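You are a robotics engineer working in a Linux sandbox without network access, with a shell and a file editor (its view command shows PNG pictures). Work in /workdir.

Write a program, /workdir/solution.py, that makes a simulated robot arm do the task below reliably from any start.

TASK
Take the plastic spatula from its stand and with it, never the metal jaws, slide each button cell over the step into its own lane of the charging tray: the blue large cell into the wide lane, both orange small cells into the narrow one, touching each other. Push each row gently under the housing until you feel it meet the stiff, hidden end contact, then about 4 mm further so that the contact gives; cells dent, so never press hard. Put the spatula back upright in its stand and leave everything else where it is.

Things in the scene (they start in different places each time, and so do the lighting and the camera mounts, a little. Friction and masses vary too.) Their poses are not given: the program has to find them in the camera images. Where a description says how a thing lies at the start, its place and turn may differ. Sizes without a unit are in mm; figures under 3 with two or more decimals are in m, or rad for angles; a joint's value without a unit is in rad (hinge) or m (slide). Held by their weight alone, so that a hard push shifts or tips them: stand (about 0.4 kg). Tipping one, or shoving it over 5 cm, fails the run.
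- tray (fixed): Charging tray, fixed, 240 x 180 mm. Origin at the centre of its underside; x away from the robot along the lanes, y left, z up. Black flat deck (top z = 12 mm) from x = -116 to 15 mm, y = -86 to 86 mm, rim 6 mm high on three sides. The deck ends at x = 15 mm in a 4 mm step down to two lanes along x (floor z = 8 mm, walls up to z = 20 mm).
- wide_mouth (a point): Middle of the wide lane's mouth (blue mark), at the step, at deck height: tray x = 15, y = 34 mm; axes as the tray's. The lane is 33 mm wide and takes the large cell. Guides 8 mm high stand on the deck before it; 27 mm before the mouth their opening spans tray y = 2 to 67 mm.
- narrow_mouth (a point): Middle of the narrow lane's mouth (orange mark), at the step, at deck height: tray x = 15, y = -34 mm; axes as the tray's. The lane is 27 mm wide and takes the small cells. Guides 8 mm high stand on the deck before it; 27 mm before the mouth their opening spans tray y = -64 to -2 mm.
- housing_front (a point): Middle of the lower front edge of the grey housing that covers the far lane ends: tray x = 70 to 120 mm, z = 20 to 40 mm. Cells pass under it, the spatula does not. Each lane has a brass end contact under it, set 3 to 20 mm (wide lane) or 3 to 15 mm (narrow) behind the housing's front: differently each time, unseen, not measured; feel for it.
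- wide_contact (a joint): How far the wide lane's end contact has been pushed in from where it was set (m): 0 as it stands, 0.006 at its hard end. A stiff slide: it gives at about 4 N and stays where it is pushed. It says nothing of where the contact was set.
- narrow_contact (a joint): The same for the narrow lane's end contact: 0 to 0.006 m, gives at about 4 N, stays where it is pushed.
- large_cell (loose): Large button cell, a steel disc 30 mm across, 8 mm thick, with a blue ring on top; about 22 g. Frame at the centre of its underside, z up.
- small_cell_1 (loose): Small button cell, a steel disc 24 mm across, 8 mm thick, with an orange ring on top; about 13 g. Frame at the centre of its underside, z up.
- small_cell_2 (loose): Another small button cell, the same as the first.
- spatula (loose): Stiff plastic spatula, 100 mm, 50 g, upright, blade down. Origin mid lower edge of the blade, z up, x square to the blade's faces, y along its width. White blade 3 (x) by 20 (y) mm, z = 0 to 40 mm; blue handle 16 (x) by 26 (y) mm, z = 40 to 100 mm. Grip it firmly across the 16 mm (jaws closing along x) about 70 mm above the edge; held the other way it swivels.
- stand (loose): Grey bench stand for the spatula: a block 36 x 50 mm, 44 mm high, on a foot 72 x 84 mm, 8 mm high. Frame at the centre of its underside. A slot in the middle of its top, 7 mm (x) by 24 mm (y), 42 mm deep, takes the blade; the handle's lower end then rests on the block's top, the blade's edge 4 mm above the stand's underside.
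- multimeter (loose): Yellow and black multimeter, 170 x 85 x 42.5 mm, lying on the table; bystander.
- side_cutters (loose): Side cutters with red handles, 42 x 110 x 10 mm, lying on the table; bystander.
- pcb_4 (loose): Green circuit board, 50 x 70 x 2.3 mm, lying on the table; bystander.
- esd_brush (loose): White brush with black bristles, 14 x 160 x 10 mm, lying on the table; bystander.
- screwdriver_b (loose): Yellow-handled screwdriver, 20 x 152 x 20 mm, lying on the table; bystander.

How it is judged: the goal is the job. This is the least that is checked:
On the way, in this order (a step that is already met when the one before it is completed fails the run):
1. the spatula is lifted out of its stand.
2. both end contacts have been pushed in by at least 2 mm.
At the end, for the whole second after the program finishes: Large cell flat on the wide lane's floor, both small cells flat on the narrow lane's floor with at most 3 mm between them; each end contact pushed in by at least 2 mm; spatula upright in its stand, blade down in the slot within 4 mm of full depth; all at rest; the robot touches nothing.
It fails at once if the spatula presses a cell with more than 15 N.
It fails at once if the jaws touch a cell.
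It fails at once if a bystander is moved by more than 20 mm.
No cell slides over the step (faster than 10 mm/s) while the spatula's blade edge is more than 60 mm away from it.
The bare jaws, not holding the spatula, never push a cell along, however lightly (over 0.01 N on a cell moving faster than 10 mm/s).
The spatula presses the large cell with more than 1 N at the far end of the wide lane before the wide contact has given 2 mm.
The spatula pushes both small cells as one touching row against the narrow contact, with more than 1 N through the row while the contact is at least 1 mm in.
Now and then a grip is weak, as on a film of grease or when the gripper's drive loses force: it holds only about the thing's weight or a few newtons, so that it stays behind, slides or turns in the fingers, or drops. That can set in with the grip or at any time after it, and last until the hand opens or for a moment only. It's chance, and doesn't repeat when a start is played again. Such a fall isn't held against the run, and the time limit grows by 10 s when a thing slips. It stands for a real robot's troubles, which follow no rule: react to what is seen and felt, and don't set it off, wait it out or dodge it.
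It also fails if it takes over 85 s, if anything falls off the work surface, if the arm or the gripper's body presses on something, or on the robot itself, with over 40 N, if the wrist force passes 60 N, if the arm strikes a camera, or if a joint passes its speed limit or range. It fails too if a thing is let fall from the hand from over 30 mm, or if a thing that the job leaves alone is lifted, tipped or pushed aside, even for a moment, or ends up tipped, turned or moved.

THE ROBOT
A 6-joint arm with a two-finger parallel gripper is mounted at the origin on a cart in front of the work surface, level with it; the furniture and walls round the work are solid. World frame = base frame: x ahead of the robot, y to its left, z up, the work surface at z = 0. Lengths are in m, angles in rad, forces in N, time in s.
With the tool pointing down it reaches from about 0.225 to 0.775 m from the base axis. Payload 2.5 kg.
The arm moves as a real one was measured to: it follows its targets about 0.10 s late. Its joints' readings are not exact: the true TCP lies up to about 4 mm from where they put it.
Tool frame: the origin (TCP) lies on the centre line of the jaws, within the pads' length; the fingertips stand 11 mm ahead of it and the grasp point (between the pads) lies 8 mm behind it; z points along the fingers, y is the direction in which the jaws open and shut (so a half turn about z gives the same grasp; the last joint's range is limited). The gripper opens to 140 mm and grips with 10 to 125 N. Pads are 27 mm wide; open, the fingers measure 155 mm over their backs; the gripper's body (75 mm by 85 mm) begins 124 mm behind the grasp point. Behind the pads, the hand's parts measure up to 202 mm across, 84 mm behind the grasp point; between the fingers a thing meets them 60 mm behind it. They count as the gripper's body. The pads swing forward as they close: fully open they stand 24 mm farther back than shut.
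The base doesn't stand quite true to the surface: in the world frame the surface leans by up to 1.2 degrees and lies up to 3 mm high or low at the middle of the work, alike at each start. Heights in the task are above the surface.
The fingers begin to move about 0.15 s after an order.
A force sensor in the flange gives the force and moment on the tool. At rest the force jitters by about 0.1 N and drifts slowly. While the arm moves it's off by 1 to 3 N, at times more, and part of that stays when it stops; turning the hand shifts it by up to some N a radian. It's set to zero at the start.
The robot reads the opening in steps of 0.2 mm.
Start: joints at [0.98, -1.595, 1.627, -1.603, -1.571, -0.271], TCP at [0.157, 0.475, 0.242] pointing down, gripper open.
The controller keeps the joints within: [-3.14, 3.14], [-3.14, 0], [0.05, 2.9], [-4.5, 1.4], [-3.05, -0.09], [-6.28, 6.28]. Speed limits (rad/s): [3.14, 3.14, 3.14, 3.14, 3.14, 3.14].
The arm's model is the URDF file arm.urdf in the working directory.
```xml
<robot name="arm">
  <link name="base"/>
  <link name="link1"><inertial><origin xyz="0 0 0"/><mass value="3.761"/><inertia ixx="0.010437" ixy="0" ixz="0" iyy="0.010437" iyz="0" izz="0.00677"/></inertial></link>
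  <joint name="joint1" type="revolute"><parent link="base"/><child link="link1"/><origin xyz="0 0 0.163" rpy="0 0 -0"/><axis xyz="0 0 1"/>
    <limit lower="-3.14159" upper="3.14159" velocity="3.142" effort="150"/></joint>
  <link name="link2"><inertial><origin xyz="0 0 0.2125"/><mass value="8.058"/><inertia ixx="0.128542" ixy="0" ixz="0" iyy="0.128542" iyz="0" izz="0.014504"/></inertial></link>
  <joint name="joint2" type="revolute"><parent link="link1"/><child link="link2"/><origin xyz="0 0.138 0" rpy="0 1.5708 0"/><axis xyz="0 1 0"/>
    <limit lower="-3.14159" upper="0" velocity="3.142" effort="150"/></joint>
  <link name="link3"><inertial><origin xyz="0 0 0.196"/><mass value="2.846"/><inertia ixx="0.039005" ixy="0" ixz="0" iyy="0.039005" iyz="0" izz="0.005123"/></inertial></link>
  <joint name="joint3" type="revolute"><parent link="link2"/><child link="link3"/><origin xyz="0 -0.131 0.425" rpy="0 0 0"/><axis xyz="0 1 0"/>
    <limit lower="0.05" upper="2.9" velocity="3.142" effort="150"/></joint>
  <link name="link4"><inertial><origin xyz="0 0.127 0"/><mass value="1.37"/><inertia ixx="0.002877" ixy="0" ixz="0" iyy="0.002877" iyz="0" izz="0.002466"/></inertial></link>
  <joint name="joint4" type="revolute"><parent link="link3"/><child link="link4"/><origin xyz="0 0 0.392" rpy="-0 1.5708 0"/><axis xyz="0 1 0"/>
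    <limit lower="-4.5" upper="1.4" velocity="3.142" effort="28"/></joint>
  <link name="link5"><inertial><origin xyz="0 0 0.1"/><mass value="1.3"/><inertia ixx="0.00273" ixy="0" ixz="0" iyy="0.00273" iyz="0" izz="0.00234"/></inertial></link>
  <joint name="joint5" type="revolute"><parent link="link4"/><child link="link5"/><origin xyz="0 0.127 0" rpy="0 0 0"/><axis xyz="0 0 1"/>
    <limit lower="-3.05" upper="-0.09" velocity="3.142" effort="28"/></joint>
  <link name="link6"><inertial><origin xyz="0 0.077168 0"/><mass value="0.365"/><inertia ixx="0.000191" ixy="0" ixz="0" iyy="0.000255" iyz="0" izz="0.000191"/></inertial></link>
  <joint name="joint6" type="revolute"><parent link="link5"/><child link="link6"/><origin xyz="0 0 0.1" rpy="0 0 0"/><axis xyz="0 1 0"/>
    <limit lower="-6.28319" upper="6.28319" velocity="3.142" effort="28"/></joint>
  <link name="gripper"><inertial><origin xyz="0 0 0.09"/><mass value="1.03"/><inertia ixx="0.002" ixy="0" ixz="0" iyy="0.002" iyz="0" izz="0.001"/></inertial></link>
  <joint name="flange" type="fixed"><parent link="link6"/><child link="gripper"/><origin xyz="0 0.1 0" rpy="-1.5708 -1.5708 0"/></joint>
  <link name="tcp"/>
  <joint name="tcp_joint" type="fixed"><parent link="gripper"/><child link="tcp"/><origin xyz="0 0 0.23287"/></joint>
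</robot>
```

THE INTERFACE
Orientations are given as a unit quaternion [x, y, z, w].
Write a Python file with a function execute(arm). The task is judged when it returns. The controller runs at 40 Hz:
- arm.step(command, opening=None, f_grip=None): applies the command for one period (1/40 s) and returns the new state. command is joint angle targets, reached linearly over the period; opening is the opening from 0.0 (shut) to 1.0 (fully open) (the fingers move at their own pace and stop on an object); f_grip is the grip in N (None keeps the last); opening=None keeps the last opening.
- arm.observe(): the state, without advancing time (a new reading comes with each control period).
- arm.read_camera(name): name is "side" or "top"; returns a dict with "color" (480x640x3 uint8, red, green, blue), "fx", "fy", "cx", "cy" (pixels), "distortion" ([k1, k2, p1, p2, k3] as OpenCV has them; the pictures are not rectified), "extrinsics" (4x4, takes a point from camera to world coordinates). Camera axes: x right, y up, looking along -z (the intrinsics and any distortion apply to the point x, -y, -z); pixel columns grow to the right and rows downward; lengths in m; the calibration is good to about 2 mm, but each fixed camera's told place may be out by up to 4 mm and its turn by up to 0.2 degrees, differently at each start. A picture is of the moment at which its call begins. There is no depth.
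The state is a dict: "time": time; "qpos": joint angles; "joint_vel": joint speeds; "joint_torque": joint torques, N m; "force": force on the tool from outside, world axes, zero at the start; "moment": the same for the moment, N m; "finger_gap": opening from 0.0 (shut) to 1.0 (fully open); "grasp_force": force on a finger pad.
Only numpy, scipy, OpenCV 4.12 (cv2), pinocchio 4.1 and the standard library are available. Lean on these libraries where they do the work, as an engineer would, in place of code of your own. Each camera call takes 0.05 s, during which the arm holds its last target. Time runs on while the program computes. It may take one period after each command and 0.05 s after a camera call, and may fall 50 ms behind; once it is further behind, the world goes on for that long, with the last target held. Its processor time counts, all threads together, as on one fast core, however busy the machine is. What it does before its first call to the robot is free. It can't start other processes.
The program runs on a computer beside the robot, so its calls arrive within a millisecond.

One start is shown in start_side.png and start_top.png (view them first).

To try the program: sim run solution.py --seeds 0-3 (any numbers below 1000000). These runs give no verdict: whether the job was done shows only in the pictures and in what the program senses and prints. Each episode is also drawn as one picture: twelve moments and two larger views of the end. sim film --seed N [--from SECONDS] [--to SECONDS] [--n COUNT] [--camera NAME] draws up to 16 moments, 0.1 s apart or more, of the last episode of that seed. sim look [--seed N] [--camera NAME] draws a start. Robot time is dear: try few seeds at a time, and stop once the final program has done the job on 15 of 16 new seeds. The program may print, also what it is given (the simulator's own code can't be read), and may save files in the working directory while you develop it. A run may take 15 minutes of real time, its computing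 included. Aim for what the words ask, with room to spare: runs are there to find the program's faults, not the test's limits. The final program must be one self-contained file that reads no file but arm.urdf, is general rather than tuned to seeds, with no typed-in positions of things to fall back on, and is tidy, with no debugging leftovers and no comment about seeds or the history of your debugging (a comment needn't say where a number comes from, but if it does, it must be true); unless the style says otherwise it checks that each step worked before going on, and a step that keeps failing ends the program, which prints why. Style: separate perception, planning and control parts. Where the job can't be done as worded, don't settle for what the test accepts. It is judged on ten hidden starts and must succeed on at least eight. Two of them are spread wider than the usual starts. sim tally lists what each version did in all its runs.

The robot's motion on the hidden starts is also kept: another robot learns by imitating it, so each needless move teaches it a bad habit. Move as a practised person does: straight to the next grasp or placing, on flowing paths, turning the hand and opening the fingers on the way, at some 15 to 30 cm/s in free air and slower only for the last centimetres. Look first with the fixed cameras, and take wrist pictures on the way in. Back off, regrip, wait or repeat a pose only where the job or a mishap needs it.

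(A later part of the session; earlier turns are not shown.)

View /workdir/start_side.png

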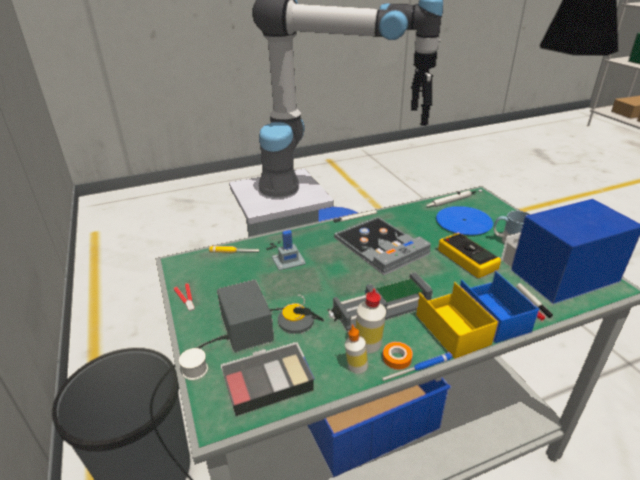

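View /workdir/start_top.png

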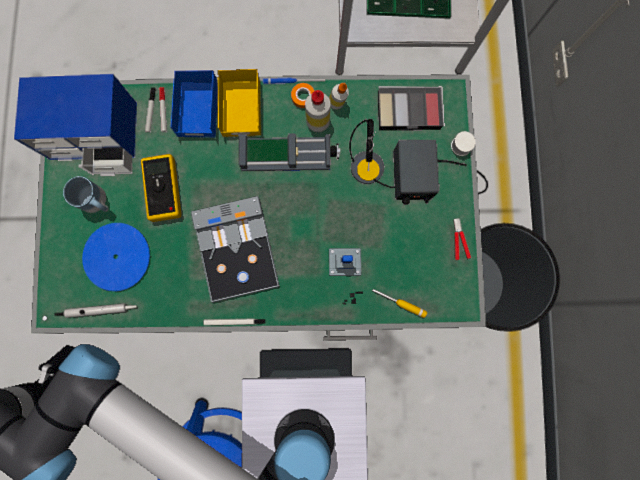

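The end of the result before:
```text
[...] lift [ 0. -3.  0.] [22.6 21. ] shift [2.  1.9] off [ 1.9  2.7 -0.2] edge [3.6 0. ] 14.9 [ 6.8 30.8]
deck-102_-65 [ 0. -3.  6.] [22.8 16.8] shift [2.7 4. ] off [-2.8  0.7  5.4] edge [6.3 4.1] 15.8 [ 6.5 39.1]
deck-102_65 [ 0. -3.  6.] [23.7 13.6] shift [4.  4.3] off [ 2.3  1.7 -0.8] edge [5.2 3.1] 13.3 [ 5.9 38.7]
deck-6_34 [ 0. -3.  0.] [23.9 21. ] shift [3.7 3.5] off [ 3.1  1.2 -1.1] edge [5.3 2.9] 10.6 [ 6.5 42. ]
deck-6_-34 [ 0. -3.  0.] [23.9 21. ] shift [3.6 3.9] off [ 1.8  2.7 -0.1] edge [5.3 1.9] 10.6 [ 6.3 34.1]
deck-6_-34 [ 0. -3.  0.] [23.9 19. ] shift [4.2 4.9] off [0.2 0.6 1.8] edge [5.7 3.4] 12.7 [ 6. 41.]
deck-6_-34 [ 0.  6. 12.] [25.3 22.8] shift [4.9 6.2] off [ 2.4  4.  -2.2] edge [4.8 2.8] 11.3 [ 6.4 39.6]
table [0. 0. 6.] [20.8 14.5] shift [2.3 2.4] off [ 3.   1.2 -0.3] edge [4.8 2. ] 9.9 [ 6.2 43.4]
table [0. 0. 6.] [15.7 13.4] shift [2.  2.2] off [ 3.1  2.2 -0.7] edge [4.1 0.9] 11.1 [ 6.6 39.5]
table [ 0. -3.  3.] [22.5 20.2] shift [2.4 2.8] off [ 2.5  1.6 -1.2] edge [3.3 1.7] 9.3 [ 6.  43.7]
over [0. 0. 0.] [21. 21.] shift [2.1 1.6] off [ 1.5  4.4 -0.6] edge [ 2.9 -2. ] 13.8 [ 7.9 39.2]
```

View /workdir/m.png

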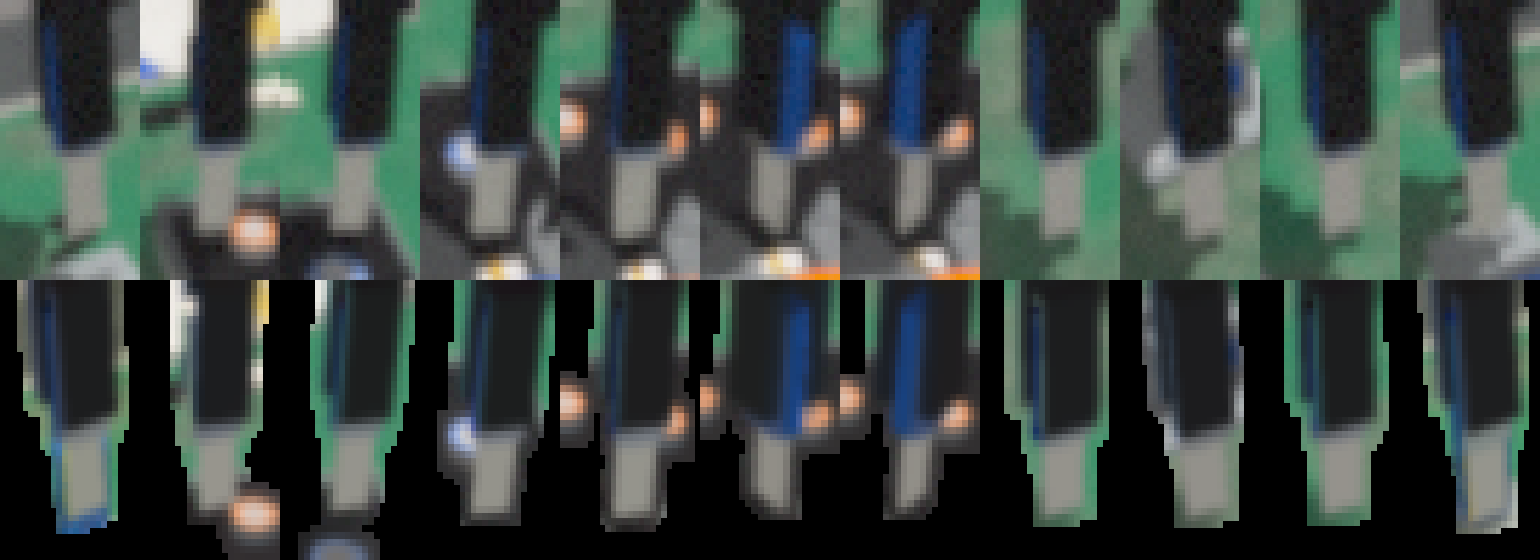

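```bash
cd /workdir; python - <<'E'
s=open('src/b_see.py').read()
s=s.replace('''class Picture:''','''# Usual colours, which steady the fit where only a sliver of a face is seen.
COLOURS = {"blade": (150, 148, 140), "handle": (25, 60, 125), "finger": (28, 28, 30)}


class Picture:''')
s=s.replace("backdrop=None, frame=None, rounds=8):","backdrop=None, frame=None, pull=0.0, rounds=8):")
s=s.replace('''parts; frame is a set of points that bounds the comparison. Returns values and mean error.''','''parts; frame is a set of points that bounds the comparison; pull holds values to their
    start. Returns the values and the mean error of a pixel.''')
s=s.replace('''    seen = picture.rgb[drawing.window].reshape(-1, 3)
''','''    seen = picture.rgb[drawing.window].reshape(-1, 3)
    names = [None] + [name for name, _ in drawing.paints]
    usual = np.array([COLOURS.get(name, (0, 0, 0)) for name in names])
    trust = np.diag([2.0 if name in COLOURS else 1e-3 for name in names])
    start, pull = values.copy(), np.broadcast_to(pull, len(values))
''')
s=s.replace("weighted.T @ basis + 1e-3 * np.eye(basis.shape[1]), weighted.T)\n            colours = solver @ wanted","weighted.T @ basis + trust, weighted.T)\n            colours = usual + solver @ (wanted - basis @ usual)")
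s=s.replace("move = np.linalg.solve(JW @ J.T + 30 * np.eye(len(steps)), JW @ residual.ravel())","move = np.linalg.solve(JW @ J.T + np.diag(30 + pull),\n                               JW @ residual.ravel() - pull * (values - start) / steps)")
i=s.index('def without_cells'); j=s.index('def search_grip')
s=s[:i]+'''def paint_out(picture, things):
    """The picture without the things (faces, pose), filled in from their surroundings."""
    mask = np.zeros(picture.rgb.shape[:2], np.uint8)
    for faces, T in things:
        pixels = picture.project(apply(T, np.vstack([corners for corners, _, _ in faces])))
        cv2.fillConvexPoly(mask, cv2.convexHull(np.round(pixels).astype(np.int32)), 1)
    mask = cv2.dilate(mask, np.ones((5, 5), np.uint8))
    return cv2.inpaint(picture.rgb.astype(np.uint8), mask, 2, cv2.INPAINT_NS).astype(np.float32)


'''+s[j:]
s=s.replace("backdrop, frame)\n    return values[:2]","backdrop, frame, pull=(0, 0, 300, 300, 4000), rounds=6)\n    return values[:2]")
open('src/b_see.py','w').write(s)
s=open('t3.py').read()
s=s.replace("bd=without_cells(side,on_bench(b),cells)","e=fit_stand(side,search_stand(top,on_bench(a)));bd=paint_out(side,[(CELLS[c.lane],on_bench(b)@pose((*c.xy,DECK))) for c in cells]+[(SPATULA[5:],on_bench(e)@pose((0,0,SEATED)))])")
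s=s.replace("edge=(pose(sh)@H@in_hand(off))[:3,3]-(H@in_hand((0,0,0)))[:3,3]","edge=apply(pose(sh)@H@in_hand(off),(0,0,.02))-apply(H@in_hand((0,0,0)),(0,0,.02))")
open('t3.py','w').write(s)
E
python t3.py | tail -11
cat > src/c_plan.py <<'E'


# ======================================================================
# Planning
# ======================================================================

# Paths are rows of (x, y, z, yaw, pitch, roll); a radian of turn counts as this much travel.
METRIC = np.array([1, 1, 1, 0.12, 0.2, 0.2])
ACCELERATION = 0.9

CLEARANCE = 1.5 * MM  # of the blade's edge over the deck or the lane's floor
PRESS = 4 * MM  # how far an end contact is pushed in
TIGHTEST_TURN = 16 * MM
# A disc on a turning blade rolls as a cart would whose axle lay this many radii ahead of its centre.
AXLE = 0.5


def rounded(points, radii):
    """Dense path through the points, each inner corner cut from its radius before to after it."""
    points = np.asarray(points, float)
    path = [points[:1]]
    t = np.linspace(0, 1, 25)[:, None]
    for a, b, c, radius in zip(points, points[1:], points[2:], radii):
        back, ahead = path[-1][-1] - b, c - b
        share = 1.0 if np.array_equal(c, points[-1]) else 0.5
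        start = b + back * min(radius / (np.linalg.norm(back * METRIC) + 1e-9), 1)
        end = b + ahead * min(radius / (np.linalg.norm(ahead * METRIC) + 1e-9), share)
        path.append((1 - t) ** 2 * start + 2 * t * (1 - t) * b + t ** 2 * end)
    return np.vstack(path + [points[-1:]])


def timed(path, speed):
    """One point of the path for each control period; speed is a limit or a function of the points."""
    lengths = np.r_[0, np.cumsum(np.linalg.norm(np.diff(path, axis=0) * METRIC, axis=1))]
    if lengths[-1] < 0.05 * MM:
        return path[-1:]
    s = np.linspace(0, lengths[-1], max(int(lengths[-1] / (0.5 * MM)), 8))
    points = np.column_stack([np.interp(s, lengths, column) for column in path.T])
    tangent = np.gradient(gaussian_filter1d(points * METRIC, 3, axis=0, mode="nearest"), s, axis=0)
    tangent /= np.linalg.norm(tangent, axis=1, keepdims=True) + 1e-9
    bend = np.linalg.norm(np.gradient(tangent, s, axis=0), axis=1)
    square = np.minimum((speed(points) if callable(speed) else speed) ** 2, ACCELERATION / (bend + 1e-6))
    square[[0, -1]] = 0
    gain = 2 * ACCELERATION * s
    square = np.minimum.accumulate(square - gain) + gain
    square = np.minimum.accumulate((square + gain)[::-1])[::-1] - gain
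    v = np.sqrt(np.maximum(square, 0))
    times = np.r_[0, np.cumsum(2 * np.diff(s) / (v[1:] + v[:-1]))]
    ticks = np.linspace(0, times[-1], int(np.ceil(times[-1] / DT)) + 1)[1:]
    return np.column_stack([np.interp(ticks, times, column) for column in points.T])


def wall_distances():
    """Distance to the tray's nearest rim, guide or wall, on a grid of 1 mm centred on its origin."""
    free = np.ones((401, 401), np.uint8)
    for corners, _, (name, side) in TRAY:
        if name in ("rim", "wall") and side == "top":
            cv2.fillConvexPoly(free, np.round((corners[:, 1::-1] / MM + 200) * 16).astype(np.int32), 0, shift=4)
    free[:80], free[:, :110], free[:, 291:] = 0, 0, 0
    return distance_transform_edt(free) * MM


WALLS = wall_distances()


def to_wall(points):
    index = np.clip(np.round(points / MM).astype(int) + 200, 0, 400)
    return WALLS[index[..., 0], index[..., 1]]


@dataclass
class Push:
    """Way of the middle of the blade's pushing face over the deck, as rows of (x, y, yaw)."""
    cell: Cell
    track: np.ndarray
    parks_at: np.ndarray = None  # where the cell is left, if it is only moved out of the way


class Routes:
    """Candidate ways to push one cell, given as tracks of its axle point and their headings."""

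    def __init__(self, cell, axle, yaw, standoff):
        self.cell, radius = cell, cell.lane.radius
        forward = heading(yaw)
        self.centres = axle - AXLE * radius * forward
        face = self.centres - radius * forward
        face = np.concatenate([face[:, :1] - standoff * forward[:, :1], face], 1)
        yaw = np.concatenate([yaw[:, :1], yaw], 1)
        self.tracks = np.dstack([face, yaw])
        middle, sideways = face - BLADE_HALF[0] * heading(yaw), BLADE_HALF[1] * heading(yaw + np.pi / 2)
        self.blade = np.concatenate([middle - sideways, middle, middle + sideways], 1)
        travel = np.linalg.norm(np.diff(face, axis=1), axis=2).sum(1) - face[:, -1, 0]
        turning = np.abs(np.diff(yaw, axis=1)).sum(1)
        disc_room = to_wall(self.centres) - radius
        in_funnel = (self.centres[..., 0] > -5 * MM) | (disc_room >= disc_room[:, :1] - 0.5 * MM) & (disc_room < 3 * MM)
        self.cost = (travel + 35 * MM * turning
                     + self.crowding(np.where(in_funnel, disc_room + 3 * MM, disc_room).min(1), 3 * MM, 5 * MM)
                     + self.crowding(to_wall(self.blade).min(1) - BLADE_HALF[0], 1.5 * MM, 5 * MM))
        self.near = {}

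    @staticmethod
    def crowding(room, least, ample):
        return np.where(room < least, np.inf, 10 * np.maximum(ample - room, 0))

    def best(self, others):
        """Cost and index of the best route with the other cells where they are."""
        for other in others:
            if other not in self.near:
                disc = np.linalg.norm(self.centres - other.xy, axis=2) - self.cell.lane.radius - other.lane.radius
                blade = np.linalg.norm(self.blade - other.xy, axis=2).min(1) - BLADE_HALF[0] - other.lane.radius
                closing = np.where(disc < disc[:, :1] - 0.2 * MM, disc, np.inf).min(1)
                self.near[other] = self.crowding(closing, 3 * MM, 8 * MM) + self.crowding(blade, 2 * MM, 7 * MM)
        cost = self.cost + sum(self.near[other] for other in others)
        return (cost.min(), cost.argmin()) if len(cost) else (np.inf, None)


def routes_to_lane(cell, standoff):
    """Smooth curves that bring a cell to its lane's mouth, heading along the lane."""
    lane = cell.lane
    t = np.linspace(0, 1, 24)[:, None]
    if cell.xy[0] > -12 * MM and abs(cell.xy[1] - lane.y) < 7 * MM + max(0, -cell.xy[0]):
        axle = (cell.xy[0] + AXLE * lane.radius, lane.y) + t * (1 * MM, 0)
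        routes = Routes(cell, axle[None], np.zeros((1, len(t))), standoff)
        routes.cost[:] = 0
        return routes
    yaw, out, into, end = (a.reshape(-1, 1, 1) for a in np.meshgrid(
        np.radians(np.arange(-130, 131, 5)), np.array([8, 16, 28, 45]) * MM,
        np.array([8, 16, 26, 40]) * MM, np.array([0, 8, 16]) * MM))
    forward = heading(yaw[..., 0])
    p0 = cell.xy + AXLE * lane.radius * forward
    p3 = end * (1, 0) + (0, lane.y)
    p1, p2 = p0 + out * forward, p3 - into * (1, 0)
    axle = (1 - t) ** 3 * p0 + 3 * (1 - t) ** 2 * t * p1 + 3 * (1 - t) * t ** 2 * p2 + t ** 3 * p3
    tangent = (1 - t) ** 2 * (p1 - p0) + 2 * (1 - t) * t * (p2 - p1) + t ** 2 * (p3 - p2)
    yaws = np.arctan2(tangent[..., 1], tangent[..., 0])
    gentle = np.all(np.abs(np.diff(yaws)) * TIGHTEST_TURN < np.linalg.norm(np.diff(axle, axis=1), axis=2), 1)
    return Routes(cell, axle[gentle], yaws[gentle], standoff)


def best_order(cells, routes):
    """The cheapest pushes that take all the cells straight to their lanes, or None."""
    best = (np.inf, None)
    for order in itertools.permutations(cells):
        choices = [routes[cell].best(order[i + 1:]) for i, cell in enumerate(order)]
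        cost = sum(cost for cost, _ in choices)
        if cost < best[0]:
            best = (cost, [Push(cell, routes[cell].tracks[i]) for cell, (_, i) in zip(order, choices)])
    return best[1]


def plan_pushes(cells):
    """Pushes for all the cells; if they block each other, one is first moved out of the way."""
    for standoff in (6 * MM, 3 * MM):
        pushes = best_order(cells, {cell: routes_to_lane(cell, standoff) for cell in cells})
        if pushes is not None:
            return pushes
    standoff, t = 4 * MM, np.linspace(0, 1, 12)[:, None]
    for distance, cell, yaw in itertools.product((20 * MM, 40 * MM), cells, np.radians(np.arange(-180, 180, 20))):
        axle = cell.xy + (AXLE * cell.lane.radius + distance * t) * heading(yaw)
        aside = Routes(cell, axle[None], np.full((1, len(t)), yaw), standoff)
        moved = Cell(cell.lane, aside.centres[0, -1])
        others = [other for other in cells if other is not cell]
        if moved.xy[0] < -20 * MM and np.isfinite(aside.best(others)[0]):
            pushes = best_order(others + [moved], {c: routes_to_lane(c, standoff) for c in others + [moved]})
            if pushes is not None:
                return [Push(cell, aside.tracks[0], moved.xy)] + pushes
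    raise Failure("there is no room to push the cells to their lanes")
E
cat > t4.py <<'E'
exec(open('src/a_head.py').read()+open('src/b_see.py').read()+open('src/c_plan.py').read())
import time
rng=np.random.default_rng(0); o=[];n=0;ts=[];fail=0;park=0
for it in range(200):
    wide=it>=100
    lanes=[LANES[i] for i in rng.permutation([0,1,1])]
    cells=[Cell(l,np.array([rng.uniform(-92,-32) if wide else rng.uniform(-85,-40),y+rng.uniform(-1,1)*(9 if wide else 6)])*MM) for l,y in zip(lanes,(-47,0,47))]
    t=time.time()
    try: P=plan_pushes(cells)
    except Failure: fail+=1; print('fail',[(c.lane.name,c.xy) for c in cells]); continue
    ts.append(time.time()-t); park+=len(P)>3
    if len(o)<12 or (len(P)>3 or it>190) and len(o)<18:
        im=cv2.cvtColor(((WALLS>0)*255).astype('u1'),cv2.COLOR_GRAY2BGR); im=cv2.resize(im,None,fx=2,fy=2)
        px=lambda p:tuple(int(v) for v in ((p[1]/MM+200.5)*2,(p[0]/MM+200.5)*2))
        for p,col in zip(P,[(0,0,255),(0,170,0),(255,0,0),(0,0,0)]):
            cv2.circle(im,px(p.cell.xy),int(p.cell.lane.radius*2000),col,2)
            for x,y,w in p.track[::2]:
                s=heading(w+np.pi/2)*.01; cv2.line(im,px((x,y)-s),px((x,y)+s),col)
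            cv2.polylines(im,[np.array([px(r[:2]+heading(r[2])*p.cell.lane.radius) for r in p.track])],False,col)
        o.append(im[150:470,215:590][::-1,::-1])
print(fail,park,np.percentile(ts,[50,95,100]))
cv2.imwrite('m.png',np.vstack([np.hstack(o[i:i+4]) for i in range(0,16,4)]))
E
python t4.py
```

View /workdir/m.png

```text
lift [ 0. -3.  0.] [22.  19.7] shift [2.  2.2] off [ 2.2  1.1 -0.4] edge [3.7 1.8] 11.1 [ 6.6 25. ]
deck-102_-65 [ 0. -3.  6.] [22.8 16.8] shift [3.1 3.9] off [ 2.4  1.5 -0.3] edge [5.2 2.9] 17.5 [ 6.1 27.9]
deck-102_65 [ 0. -3.  6.] [23.7 13.6] shift [4.2 4.5] off [ 1.9  1.7 -0.4] edge [5.6 3.3] 13.7 [ 5.6 28.2]
deck-6_34 [ 0. -3.  0.] [23.9 21. ] shift [3.8 3.8] off [ 2.7  1.4 -0.8] edge [5.6 3. ] 11.2 [ 6.2 23.9]
deck-6_-34 [ 0. -3.  0.] [23.9 21. ] shift [3.7 4. ] off [ 1.7  2.6 -0.1] edge [5.3 2.1] 10.9 [ 6.  28.6]
deck-6_-34 [ 0. -3.  0.] [23.9 19. ] shift [4. 5.] off [ 2.2  0.8 -0.2] edge [5.3 3.6] 12.8 [ 5.9 28.3]
deck-6_-34 [ 0.  6. 12.] [25.3 22.8] shift [5. 6.] off [ 0.6  2.9 -0.4] edge [5.2 3.7] 11.2 [ 5.8 28.3]
table [0. 0. 6.] [20.8 14.5] shift [2.8 3. ] off [ 2.   1.7 -0. ] edge [4.7 2.1] 11.1 [ 5.8 23.4]
table [0. 0. 6.] [15.7 13.4] shift [2.3 3.1] off [ 2.3  1.8 -0.3] edge [4.2 2.1] 11.5 [ 5.7 26.3]
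table [ 0. -3.  3.] [22.5 20.2] shift [2.5 3. ] off [ 2.6  1.  -1. ] edge [4.1 2.5] 10.2 [ 5.9 27.9]
over [0. 0. 6.] [20.3 19. ] shift [2.1 2.8] off [ 2.   0.  -0.1] edge [3.9 3.2] 11.4 [ 6.5 28. ]
0 1 [0.03266299 0.03707536 0.09603763]
```

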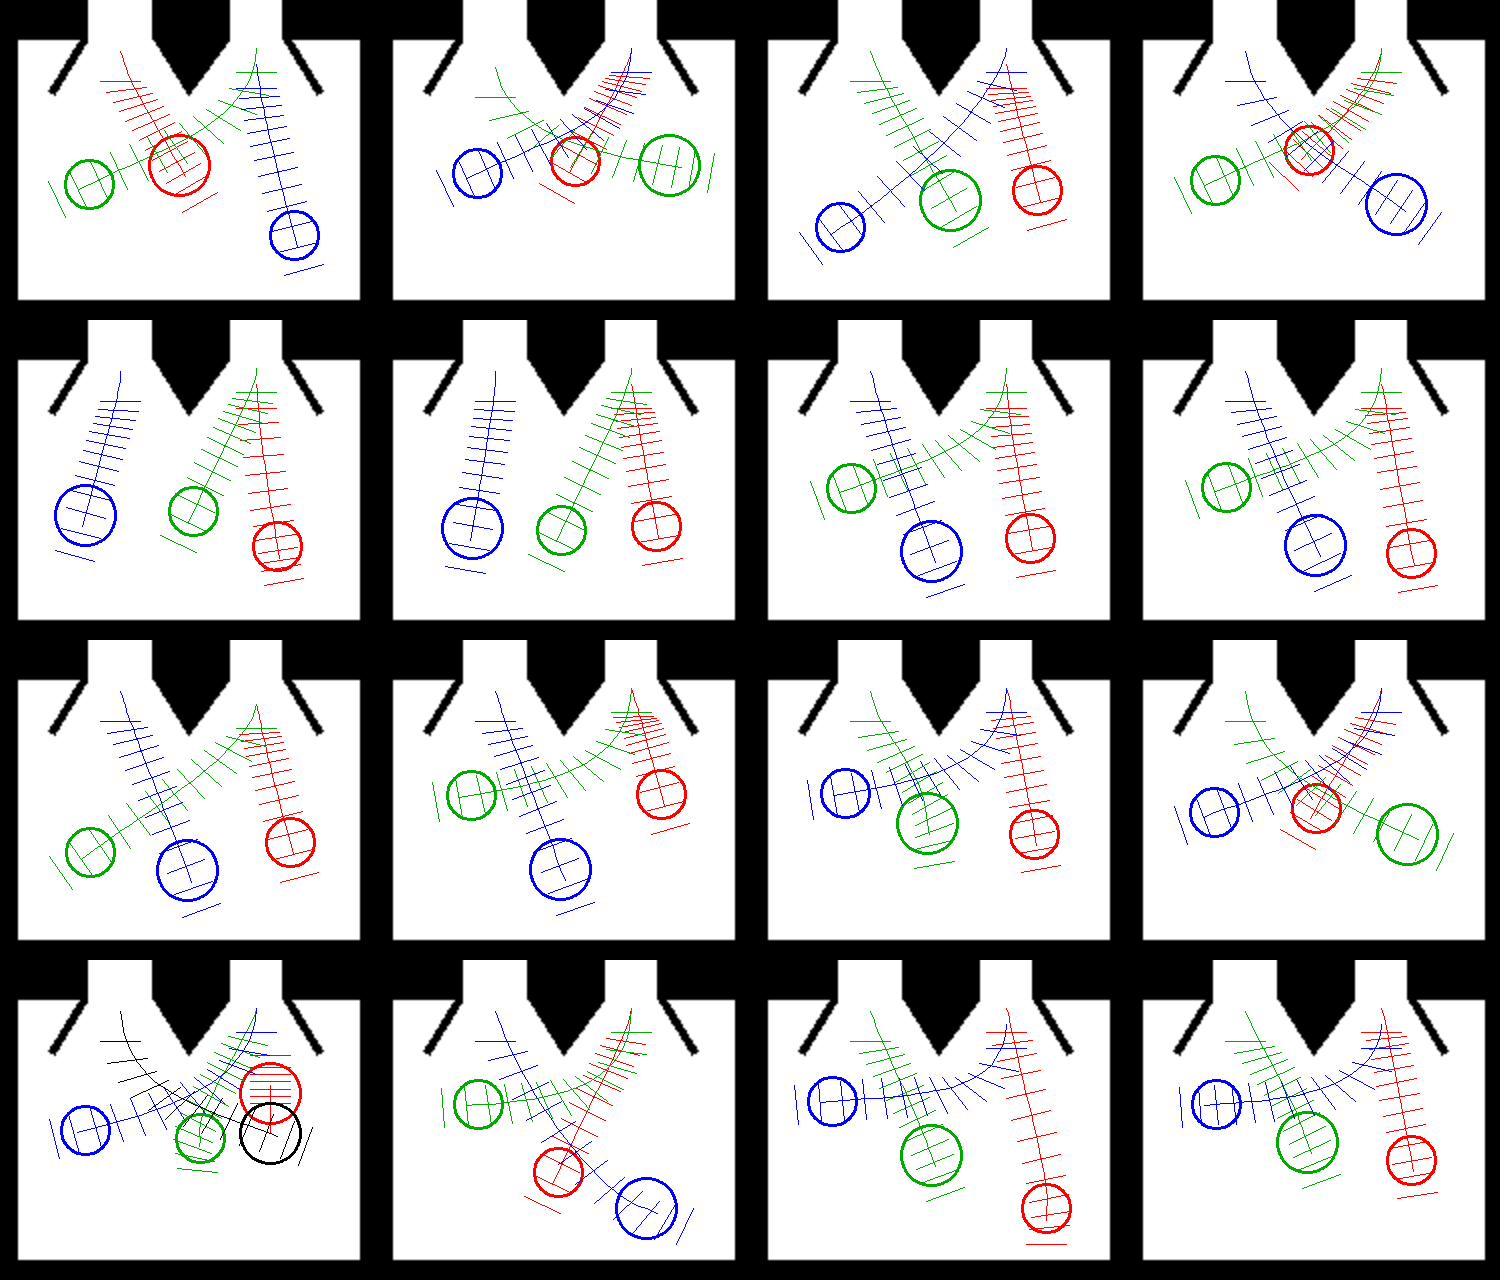

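```bash
cd /workdir; python - <<'E'
s=open('src/c_plan.py').read()
s=s.replace('''        turning = np.abs(np.diff(yaw, axis=1)).sum(1)
''','''        turns = np.abs(np.diff(yaw[:, 1:], axis=1))
        bends = turns / np.linalg.norm(np.diff(axle, axis=1), axis=2)
        turning = (turns * (1 + 12 * MM * bends)).sum(1)
''')
s+='''

def stroke(track, lane, end_x):
    """The track carried on along the lane up to end_x, as rows of (x, y, z, yaw) of the pushing face."""
    rows = np.insert(track, 2, 0.0, axis=1)
    if end_x is not None:
        xs = np.r_[np.arange(rows[-1, 0] + 2 * MM, end_x - 0.5 * MM, 2 * MM), end_x]
        rows = np.vstack([rows, [(x, lane.y, 0, 0) for x in xs]])
    rows[:, 2] = CLEARANCE + np.interp(rows[:, 0], STEP_X + np.array([6, 12]) * MM, (DECK, FLOOR))
    return rows


def stroke_speed(face, start, lane, feel_from):
    """Speed limits for positions of the pushing face: slow to meet the cell, at the step, and to feel."""
    speed = np.interp(np.linalg.norm(face[:, :2] - start[:2], axis=1), (6 * MM, 20 * MM), (0.05, 0.12))
    at_step = np.interp(face[:, 0] + lane.radius, (STEP_X - 20 * MM, STEP_X - 5 * MM), (0.12, 0.05))
    feeling = np.interp(face[:, 0], (feel_from - 8 * MM, feel_from), (0.12, 0.012))
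    return np.minimum.reduce([speed, at_step, feeling])
'''
open('src/c_plan.py','w').write(s)
s=open('src/b_see.py').read()
s+='''

class Belief:
    """Where tray and stand lie as the arm's joints measure it, and how the spatula sits in the hand.

    The cameras and the joints are each some millimetres out. Seeing the blade and the tray in
    one picture, or feeling the deck, tells by how much; a Kalman filter gathers these hints.
    Its state: shift of the tray (x, y, z), shift of the stand (x, y), sideways offset, slide.
    """

    BLADE_MIDDLE = np.array([0, 0, 20 * MM])

    def __init__(self, tray, stand):
        self.first = {"tray": on_bench(tray), "stand": on_bench(stand)}
        self.state = np.zeros(7)
        self.swivel = 0.0
        self.spread = np.diag(np.array([1, 1, 0.8, 1, 1, 0, 0]) * MM) ** 2
        for axis in (0, 1):
            self.spread[np.ix_((axis, axis + 3), (axis, axis + 3))] += (2.5 * MM) ** 2

    @staticmethod
    def shift_of(name):
        """Matrix that picks a thing's shift out of the state."""
        return np.eye(7)[:3] if name == "tray" else np.eye(7)[3:6] * [[1], [1], [0]]

    def pose_of(self, name):
        return pose(self.shift_of(name) @ self.state) @ self.first[name]

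    @property
    def offset(self):
        return np.r_[self.state[5:], self.swivel]

    def gripped_in_stand(self, hand):
        """The spatula sits in the hand as the stand lay under it."""
        carry = np.eye(7)
        carry[5:] = hand[:3, 1] @ self.shift_of("stand"), np.zeros(7)
        self.spread = carry @ self.spread @ carry.T + np.diag([0] * 5 + [0.4 * MM, 0.2 * MM]) ** 2
        self.state[5:] = apply(inv(hand), self.pose_of("stand")[:3, 3])[1], 0
        self.swivel = 0.0

    def reset_grip(self, offset):
        """The spatula has moved in the hand to about this offset."""
        self.state[5:], self.swivel = offset[:2], offset[2]
        self.spread[5:], self.spread[:, 5:] = 0, 0
        self.spread[5, 5] = self.spread[6, 6] = (3 * MM) ** 2

    def blade_from(self, name, hand):
        """Where the blade's middle should lie from a thing's origin, and its change with the state."""
        slope = -self.shift_of(name)
        slope[:, 5], slope[:, 6] = hand[:3, 1], -hand[:3, 2]
        return apply(hand @ in_hand(self.offset), self.BLADE_MIDDLE) - self.pose_of(name)[:3, 3], slope

    def update(self, slope, surprise, noise):
        slope = np.atleast_2d(slope)
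        gain = self.spread @ slope.T @ inv(slope @ self.spread @ slope.T + np.diag(np.square(noise)))
        self.state += gain @ np.atleast_1d(surprise)
        self.spread -= gain @ slope @ self.spread

    def felt_deck(self, hand):
        expected, slope = self.blade_from("tray", hand)
        self.update(slope[2], DECK + self.BLADE_MIDDLE[2] - expected[2], [0.15 * MM])
'''
open('src/b_see.py','w').write(s)
E
cat > src/d_ctl.py <<'E'


# ======================================================================
# Control
# ======================================================================

FULL_OPENING = 140 * MM
GRIP_FORCE = 60.0
FLANGE_TO_GRASP = 0.225


class Robot:
    """The arm, commanded by (x, y, z, yaw, pitch, roll) of its hand in the bench frame.

    The hand frame lies at the grasp point, with z against the fingers and x along the line in
    which the jaws close: a truly gripped spatula has the same axes.
    """

    def __init__(self, arm):
        self.model = pin.buildModelFromUrdf("arm.urdf")
        self.data = self.model.createData()
        self.tcp = self.model.getFrameId("tcp")
        self.arm = arm
        self.state = arm.observe()
        self.q = np.array(self.state["qpos"])
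        self.hand_to_tcp = np.array([[0, 1, 0, 0], [1, 0, 0, 0], [0, 0, -1, -8 * MM], [0, 0, 0, 1.0]])
        if self.hand()[0, 0] < 0:
            self.hand_to_tcp = pose(yaw=np.pi) @ self.hand_to_tcp
        self.target = to_vector(self.hand())
        self.opening = self.wanted_opening = self.gap
        self.jaw_speed = 0.0
        self.tare_force = self.tare_moment = np.zeros(3)
        self.recent = [self.state]
        self.log = []; self.shots = []  # DBG

    @property
    def gap(self):
        return self.state["finger_gap"] * FULL_OPENING

    def hand(self):
        """The measured pose of the hand."""
        pin.framesForwardKinematics(self.model, self.data, np.asarray(self.state["qpos"]))
        return inv(BENCH) @ self.data.oMf[self.tcp].homogeneous @ inv(self.hand_to_tcp)

    def joints_for(self, hand):
        goal, q = pin.SE3(BENCH @ hand @ self.hand_to_tcp), self.q.copy()
        for _ in range(20):
            J = pin.computeFrameJacobian(self.model, self.data, q, self.tcp, pin.LOCAL)
            pin.framesForwardKinematics(self.model, self.data, q)
            error = pin.log6(self.data.oMf[self.tcp].actInv(goal)).vector
            if np.abs(error).max() < 1e-6:
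                return q
            q += np.linalg.solve(J, error)
        raise Failure("a pose is out of the arm's reach")

    def picture(self, camera):
        shot = self.arm.read_camera(camera)
        self.shots.append((camera, self.state["time"], self.hand(), shot))  # DBG
        return Picture(shot)

    def set_jaws(self, opening, speed=0.2):
        """Let the jaws go to an opening during the coming steps."""
        self.opening, self.wanted_opening, self.jaw_speed = self.gap, opening, speed

    def step(self, target=None):
        if target is not None:
            self.target = np.array(target)
        change = self.joints_for(to_pose(self.target)) - self.q
        self.q += change / max(1, np.abs(change).max() / (2.6 * DT))
        self.opening += np.clip(self.wanted_opening - self.opening, -self.jaw_speed * DT, self.jaw_speed * DT)
        self.state = self.arm.step(self.q, float(np.clip(self.opening / FULL_OPENING, 0, 1)), GRIP_FORCE)
        self.recent = self.recent[-3:] + [self.state]
        s = self.state; self.log.append(np.r_[s["time"], self.target, to_vector(self.hand()), s["force"], s["moment"], self.gap, s["grasp_force"]])  # DBG

    def tare(self):
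        """Measure forces from here on, as the sensor's zero wanders."""
        self.tare_force, self.tare_moment = (np.mean([state[key] for state in self.recent], axis=0)
                                             for key in ("force", "moment"))

    def force(self):
        """Force on the blade's edge. Its level part is taken from the moment, which is steadier."""
        moment = (self.state["moment"] - self.tare_moment) / (FLANGE_TO_GRASP + GRIP_HEIGHT)
        return np.array([-moment[1], moment[0], self.state["force"][2] - self.tare_force[2]])

    def follow(self, points, until=None):
        """Step through the points; stop early, and return True, as soon as until() holds."""
        for point in points:
            self.step(point)
            if until is not None and until():
                return True
        return False

    def wait(self, seconds, until=None):
        return self.follow([self.target] * round(seconds / DT), until)

    def recoil(self, by):
        """Stop at once, a little off the place that the hand has really reached."""
        self.step(to_vector(pose(by) @ self.hand()))

    def touch_down(self, path, speed, threshold=2.5):
        """Follow a descending path until something is felt below; the hand's pose there, or None."""
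        self.tare()
        history = []

        def felt():
            history.append(self.force()[2])
            return history[-1] - np.median([0] * 3 + history[-12:-3]) > threshold

        if not (self.follow(timed(path, speed), felt) or self.wait(0.1, felt)):
            return None
        hand = self.hand()
        self.recoil((0, 0, CLEARANCE))
        return hand
E
cat > src/e_job.py <<'E'


# ======================================================================
# The job
# ======================================================================

FREE_SPEED = 0.28
JAWS_CLEAR = 42 * MM
HOP_HEIGHT = 28 * MM  # of the blade's edge: over cells, rim and guides
CARRY_HEIGHT = 58 * MM  # of the blade's edge: over stand and housing


class Dropped(Mishap):
    """The spatula is no longer between the jaws."""


def raised(vector, height):
    return vector + (0, 0, height, 0, 0, 0)


def slowing_to(end, slow):
    """Speed limit that falls from that in free air to slow at the end point."""
    return lambda points: np.minimum(slow + 7 * np.linalg.norm(points[:, :3] - end[:3], axis=1), FREE_SPEED)


class Job:
    def __init__(self, arm):
        self.robot = Robot(arm)
        self.in_lane = {lane: 0 for lane in LANES}
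        self.contact_x = {}
        self.pressed = set()
        self.deck_felt = False

    def say(self, *a): print("%.2f" % self.robot.state["time"], *a)  # DBG

    # ---- looking ----

    def survey(self):
        """Find tray, stand and cells in both cameras."""
        top, side = self.robot.picture("top"), self.robot.picture("side")
        tray = fit_tray(top, search_tray(top))
        stand = fit_stand(top, search_stand(top, on_bench(tray)))
        side_tray, side_stand = fit_tray(side, tray), fit_stand(side, stand)
        self.top_tray = on_bench(tray)
        self.side_view = {"tray": on_bench(side_tray), "stand": on_bench(side_stand)}
        self.belief = Belief(fuse(side, tray, side_tray), fuse(side, stand, side_stand))
        self.cells = find_deck_cells(top, self.top_tray)
        if len(self.cells) != sum(lane.count for lane in LANES):
            raise Failure(f"only {len(self.cells)} cells are to be seen on the deck")
        self.backdrop = paint_out(side, self.cells_as_seen()
                                  + [(HANDLE, self.side_view["stand"] @ pose((0, 0, SEATED)))])
        self.say("tray", tray * K3, (side_tray - tray) * K3, "stand", stand * K3, (side_stand - stand) * K3, [(c.lane.name, c.xy / MM) for c in self.cells])  # DBG

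    def cells_as_seen(self):
        return [(CELLS[cell.lane], self.side_view["tray"] @ pose((*cell.xy, DECK))) for cell in self.cells]

    def sight(self, name):
        """Look at the blade beside the tray or the stand. False if it has moved in the hand."""
        belief, hand = self.belief, self.robot.hand()
        side = self.robot.picture("side")
        expected, slope = belief.blade_from(name, hand)
        origin = self.side_view[name][:3, 3]
        view = pose(origin - belief.pose_of(name)[:3, 3]) @ hand
        start = search_grip(side, self.backdrop, view, belief.offset[0])
        rough = start  # DBG
        moved = np.any(np.abs(start - belief.offset)[1:] > (10 * MM, 0.22))
        if not moved:
            start = belief.offset
        shift, offset, error = sight_spatula(side, self.backdrop, view, start, self.cells_as_seen())
        seen = apply(pose(shift) @ view @ in_hand(offset), belief.BLADE_MIDDLE) - origin
        axes = side.axes(origin + seen)
        surprise = axes @ (seen - expected)
        doubt = np.sqrt(np.diag(axes @ slope @ belief.spread @ slope.T @ axes.T) + (1 * MM) ** 2)
        self.say("sight", name, "rough", rough * K3, np.array(search_grip.score), "off", offset * K3, "surprise", surprise / MM, doubt / MM, "err %.1f" % error)  # DBG
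        self.dbg.append(fit_parts.last)  # DBG
        slipped = moved or np.any(np.abs(surprise) > 3.2 * doubt)
        if slipped:
            belief.reset_grip(offset)
            expected, slope = belief.blade_from(name, hand)
        belief.update(axes @ slope, axes @ (seen - expected), (0.6 * MM, 0.9 * MM))
        belief.update(np.eye(7)[5], offset[0] - belief.offset[0], [1.5 * MM])
        self.say("   state", belief.state / MM, "slipped" * int(slipped))  # DBG
        return not slipped

    # ---- moving with the spatula ----

    def hand_for(self, spatula):
        return to_vector(spatula @ inv(in_hand(self.belief.offset)))

    def hand_on_tray(self, x, y, z, yaw):
        """The hand's pose that puts the lower middle of the blade's pushing face there."""
        return self.hand_for(self.belief.pose_of("tray") @ pose((x, y, z), yaw) @ pose((-BLADE_HALF[0], 0, 0)))

    def face_on_tray(self, hand):
        """Where the lower middle of the pushing face is on the tray, for a pose of the hand."""
        return apply(inv(self.belief.pose_of("tray")) @ hand @ in_hand(self.belief.offset), (BLADE_HALF[0], 0, 0))

    def check_held(self):
        if self.robot.gap < 8 * MM:
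            raise Dropped("the spatula left the jaws")

    def check_free(self, limit=4.0):
        """Stop if the spatula is lost or meets anything."""
        self.check_held()
        force = self.robot.force()
        if np.linalg.norm(force[:2]) > limit or force[2] > 7:
            self.robot.recoil(2 * MM * force / np.linalg.norm(force))
            raise Mishap("the blade met something on its way")

    def carry(self, points, radii, speed=FREE_SPEED):
        self.robot.tare()
        self.robot.follow(timed(rounded([self.robot.target, *points], radii), speed), self.check_free)

    def hop_to(self, goal, height):
        """Back off from what the blade last pushed, and fly to the goal with its edge at this height."""
        here = self.robot.target
        rise = height - (to_pose(here) @ in_hand(self.belief.offset))[2, 3]
        over_goal = raised(goal, max(here[2] + rise - goal[2], 0))
        points, radii = [over_goal, goal], [30 * MM]
        if rise > 5 * MM:
            back = to_vector(to_pose(here) @ pose((-1.5 * MM, 0, 0)))
            points, radii = [back, raised(back, rise)] + points, [1.5 * MM, 10 * MM] + radii
        self.carry(points, radii)

    # ---- the stand ----

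    def close_jaws(self):
        """Close on the handle gently enough not to kick what holds it."""
        robot = self.robot
        robot.set_jaws(0, 0.08)
        robot.wait(1.2, lambda: robot.gap < 17 * MM and robot.state["grasp_force"] > 0.6 * GRIP_FORCE)
        robot.wait(0.05)
        self.check_held()

    def take_spatula(self):
        """Grip the spatula in its stand and lift it clear."""
        robot, belief = self.robot, self.belief
        grasp = to_vector(belief.pose_of("stand") @ pose((0, 0, SEATED + GRIP_HEIGHT)))
        robot.set_jaws(JAWS_CLEAR, 0.1)
        over = raised(grasp, 0.125)
        robot.follow(timed(rounded([robot.target, over, grasp], [70 * MM]), slowing_to(grasp, 0.04)))
        self.close_jaws()
        self.grasp = to_pose(grasp)
        belief.gripped_in_stand(self.grasp)
        self.carry([raised(grasp, CARRY_HEIGHT - SEATED)], [], 0.2)
        self.sight("stand")

    def slot(self):
        """The seated spatula's pose. Gripping may have shoved the stand until the slot met the blade."""
        stand = self.belief.pose_of("stand")
        ahead = apply(inv(self.grasp), stand[:3, 3])[0]
        return stand @ pose((np.clip(ahead, -1.5 * MM, 1.5 * MM) - ahead, 0, SEATED))

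    def seat_spatula(self):
        """Lower the blade into the slot, trying round it if the edge lands on the block."""
        robot = self.robot
        for x, y in np.array([(0, 0), (2.5, 0), (-2.5, 0), (0, 2.5), (0, -2.5), (3, 3), (-3, 3), (-3, -3), (3, -3),
                              (5.5, 0), (-5.5, 0), (0, 5.5), (0, -5.5)]) * MM:
            seat = self.hand_for(self.slot() @ pose((x, y, 0)))
            mouth = STAND_TOP - SEATED

            def speed(points):
                return np.interp(points[:, 2] - seat[2], np.array([1, 12, 30, 38, 42, 52]) * MM,
                                 (0.01, 0.09, 0.09, 0.014, 0.014, 0.1))

            path = rounded([robot.target, raised(seat, mouth + 2 * MM), raised(seat, -0.5 * MM)], [1 * MM])
            touch = robot.touch_down(path, speed, threshold=3)
            self.say("seat", x, y, None if touch is None else (touch[2, 3] - seat[2]) / MM)  # DBG
            self.check_held()
            if touch is None or touch[2, 3] - seat[2] < 8 * MM:
                return
            self.carry([raised(robot.target, max(seat[2] + mouth + 2 * MM - robot.target[2], 0))], [])
        raise Failure("the blade does not find the stand's slot")

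    def release(self):
        robot = self.robot
        robot.set_jaws(JAWS_CLEAR, 0.12)
        if not robot.wait(1.0, lambda: robot.gap > 22 * MM):
            raise Failure("the jaws do not open")

    # ---- the tray ----

    def feel_deck(self, x, y, yaw):
        """Lower the blade until it touches the deck, which settles its height."""
        low, near = self.hand_on_tray(x, y, DECK - 5 * MM, yaw), self.hand_on_tray(x, y, DECK + 3 * MM, yaw)
        touch = self.robot.touch_down(np.array([self.robot.target, low]),
                                      lambda points: np.clip(7 * (points[:, 2] - near[2]), 0, 0.12) + 0.009)
        if touch is None or self.face_on_tray(touch)[2] > DECK + 5 * MM:
            raise Mishap("the blade did not land on the deck")
        self.say("deck", self.face_on_tray(touch) / MM)  # DBG
        self.belief.felt_deck(touch)
        self.deck_felt = True

    def push(self, push, height):
        """Set the blade down behind a cell and slide the cell along its track."""
        robot, lane = self.robot, push.cell.lane
        x, y, yaw = push.track[0]
        self.hop_to(self.hand_on_tray(x, y, HOP_HEIGHT, yaw), height)
        self.sight("tray")
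        if not self.deck_felt:
            self.feel_deck(x, y, yaw)
            robot.wait(0.1)
        nearest, farthest = lane.contact_range()
        completes_row = push.parks_at is None and self.in_lane[lane] + 1 == lane.count
        if push.parks_at is not None:
            end_x = None
        elif completes_row:
            end_x = farthest + PRESS + 3 * MM
        else:
            end_x = HOUSING_X - 2 * lane.radius - 2 * MM
        rows = stroke(push.track, lane, end_x)
        way = np.array([self.hand_on_tray(*row) for row in rows])
        path = np.vstack([rounded([robot.target, way[0], way[1]], [3 * MM]), way[2:]])
        feel_from = nearest - 3 * MM if completes_row else np.inf
        to_tray = inv(self.belief.pose_of("tray"))

        def speed(points):
            face = apply(to_tray, points[:, :3]) + (BLADE_HALF[0], 0, 0)
            return stroke_speed(face, rows[0], lane, min(feel_from, 1.0))

        points = timed(path, speed)
        robot.tare()
        if completes_row:
            first = np.argmax([self.face_on_tray(to_pose(point))[0] > feel_from - 3 * MM for point in points])
            robot.follow(points[:first], self.check_free)
            self.press_contact(lane, points[first:])
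        else:
            robot.follow(points, self.check_free)
        if push.parks_at is None:
            self.in_lane[lane] += 1
            self.cells.remove(push.cell)

    def press_contact(self, lane, points):
        """Creep along the points until the end contact is felt, then push it in."""
        robot = self.robot
        along = self.belief.pose_of("tray")[:3, 0]
        robot.tare()
        forces = []

        def resistance():
            self.check_free(limit=9.0)
            forces.append(-robot.force() @ along)
            return forces[-1]

        def through():
            face_x = self.face_on_tray(robot.hand())[0]
            if resistance() > 2.0:
                self.contact_x.setdefault(lane, face_x)
            return self.face_on_tray(to_pose(robot.target))[0] > self.contact_x.get(lane, np.inf) + PRESS

        if not robot.follow(points, through):
            raise Mishap(f"no end contact was felt in the {lane.name} lane")
        robot.wait(0.15, lambda: resistance() > 7)
        self.say("contact", lane.name, self.contact_x[lane] / MM, self.face_on_tray(robot.hand()) / MM, np.array(forces[-24:]))  # DBG
        self.pressed.add(lane)

    def run(self):
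        self.survey()
        pushes = plan_pushes(self.cells)
        self.take_spatula()
        for i, push in enumerate(pushes):
            self.push(push, HOP_HEIGHT if i else CARRY_HEIGHT)
        self.hop_to(self.hand_for(self.slot() @ pose((0, 0, CARRY_HEIGHT - SEATED))), CARRY_HEIGHT)
        self.sight("stand")
        self.robot.picture("top")
        self.seat_spatula()
        self.release()
        self.robot.follow(timed(np.array([self.robot.target, raised(self.robot.target, 0.08)]), FREE_SPEED))
        self.robot.wait(0.1)
        self.robot.picture("top"); self.robot.picture("side")


K3 = np.array([1e3, 1e3, 57.3])  # DBG
def execute(arm):
    np.set_printoptions(precision=1, suppress=True, linewidth=250)  # DBG
    job = Job(arm)
    job.dbg = []  # DBG
    try:
        job.run()
    except (Failure, Mishap) as failure:
        print(f"Stopped: {failure}.")
    finally:  # DBG
        import pickle; name = "data/r%03d_%03d.pkl" % tuple(abs(job.top_tray[:2, 3] * 1e3)); print(name)  # DBG
        pickle.dump(dict(log=np.array(job.robot.log), shots=job.robot.shots, dbg=job.dbg), open(name, "wb"))  # DBG
E
python - <<'E'
s=open('src/a_head.py').read()
i=s.index('SPATULA = (');j=s.index('FINGERS =')
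s=s[:i]+'''HANDLE = prism([(-8, -9), (-4, -13), (4, -13), (8, -9), (8, 9), (4, 13), (-4, 13), (-8, 9)], 40, 100, "handle")
SPATULA = box(-1.5, 1.5, -10, 10, 0, 40, "blade") + HANDLE
'''+s[j:]
open('src/a_head.py','w').write(s)
s=open('src/b_see.py').read()
s=s.replace('''@dataclass(eq=False)''','''def fuse(side, from_top, from_side):
    """One (x, y, yaw) from two; the side camera judges distance along its sight poorly."""
    difference = from_side - from_top
    if np.linalg.norm(difference[:2]) > 25 * MM:
        raise Failure("the two cameras disagree")
    level = side.axes(np.r_[from_top[:2], 0])[0, :2]
    return from_top + np.r_[0.22 * difference[:2] + 0.28 * level * (level @ difference[:2]), 0.3 * difference[2]]


@dataclass(eq=False)''')
open('src/b_see.py','w').write(s)
E
cat > mk.sh <<'E'
cat src/[a-e]_*.py > dev.py; grep -v '# DBG$' dev.py > solution.py
E
sh mk.sh; sim run dev.py --seeds 0-1
```

```text
seed 0: ran (12.62 s, 0.2 s of it while the program computed)
  peaks (forces smoothed over 0.04 s; joint_speed as a share of its limit): {'wrist_N': 4.9, 'joint_speed': 0.32}
  printed:
    0.00 tray [534.1 191.  -12.3] [-3.3  2.3  0.1] stand [ 488.8 -143.3    7.7] [-3.3  1.3 -0.2] [('wide', array([-51.5,  46.5])), ('narrow', array([-81.9, -45.5])), ('narrow', array([-58.9,   3.5]))]
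    4.67 sight stand rough [0. 3. 6.] [22.6 16. ] off [ 1.   0.1 -0.1] surprise [2.7 0.7] [1.5 1.7] err 11.4
    4.67    state [-2.   0.   0.  -2.3  0.   0.9 -0.1] 
    6.65 sight tray rough [0.9 0.  3. ] [24.9 24.5] off [-0.9  1.5  1.4] surprise [2.9 2.2] [1.9 1.5] err 11.7
    6.65    state [-2.6 -3.2 -0.7 -2.6 -0.7  0.3 -0.1] 
    7.47 deck [-71.9  52.7  12.8]
    11.18 contact wide 54.25897730041422 [57.7 34.1  9.2] [-0.   0.  -0.  -0.1 -0.1 -0.1  0.3  2.3  3.6  4.8  5.6  5.8  5.7  5.7  5.7  5.7  5.7  5.7  5.7  5.6  5.5  5.5  5.6  5.6]
    Stopped: the blade met something on its way.
    data/r534_191.pkl
seed 1: ran (16.75 s, 0.25 s of it while the program computed)
  peaks (forces smoothed over 0.04 s; joint_speed as a share of its limit): {'wrist_N': 5.57, 'joint_speed': 0.6}
  printed:
    0.00 tray [500.1 134.2  11.4] [ 6.5 -4.6 -0.2] stand [ 447.5 -230.    -1.1] [ 6.1 -5.3  0.7] [('wide', array([-79.6, -45.5])), ('narrow', array([-50.9,  -1. ])), ('narrow', array([-53.1,  51.6]))]
    4.95 sight stand rough [0. 0. 0.] [25.4 25.4] off [-1.8 -0.8 -1.3] surprise [-0.1  3. ] [1.2 1.8] err 12.9
    4.95    state [ 3.  -1.3  0.   3.5 -1.5 -1.3 -0. ] 
    6.75 sight tray rough [-1.3  0.   3. ] [24.6 23.3] off [-1.5  2.   0.1] surprise [ 4.1 -0.4] [1.8 1.5] err 15.6
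    6.75    state [ 0.8 -3.8 -0.   2.5 -1.3 -1.  -0.1] 
    7.67 deck [-65.9   8.6  11.9]
    11.38 sight tray rough [-1.  0.  0.] [22.6 22.6] off [-1.3  1.5  0.5] surprise [1.  1.4] [1.1 1.2] err 20.9
    11.38    state [ 1.  -4.9 -0.1  2.6 -1.8 -1.4 -0.1] 
    15.30 contact narrow 27.521785202842036 [ 30.8 -33.9   9.2] [-0.  -0.  -0.  -0.  -0.  -0.1  0.4  1.6  2.7  3.7  4.8  5.5  5.4  5.6  5.6  5.6  5.7  5.6  5.6  5.5  5.5  5.5  5.4  5.5]
    Stopped: the blade met something on its way.
    data/r500_134.pkl
seed 0 drawn, picture: /workdir/pics/film_9_0.png
seed 1 drawn, picture: /workdir/pics/film_9_1.png
2 run
```

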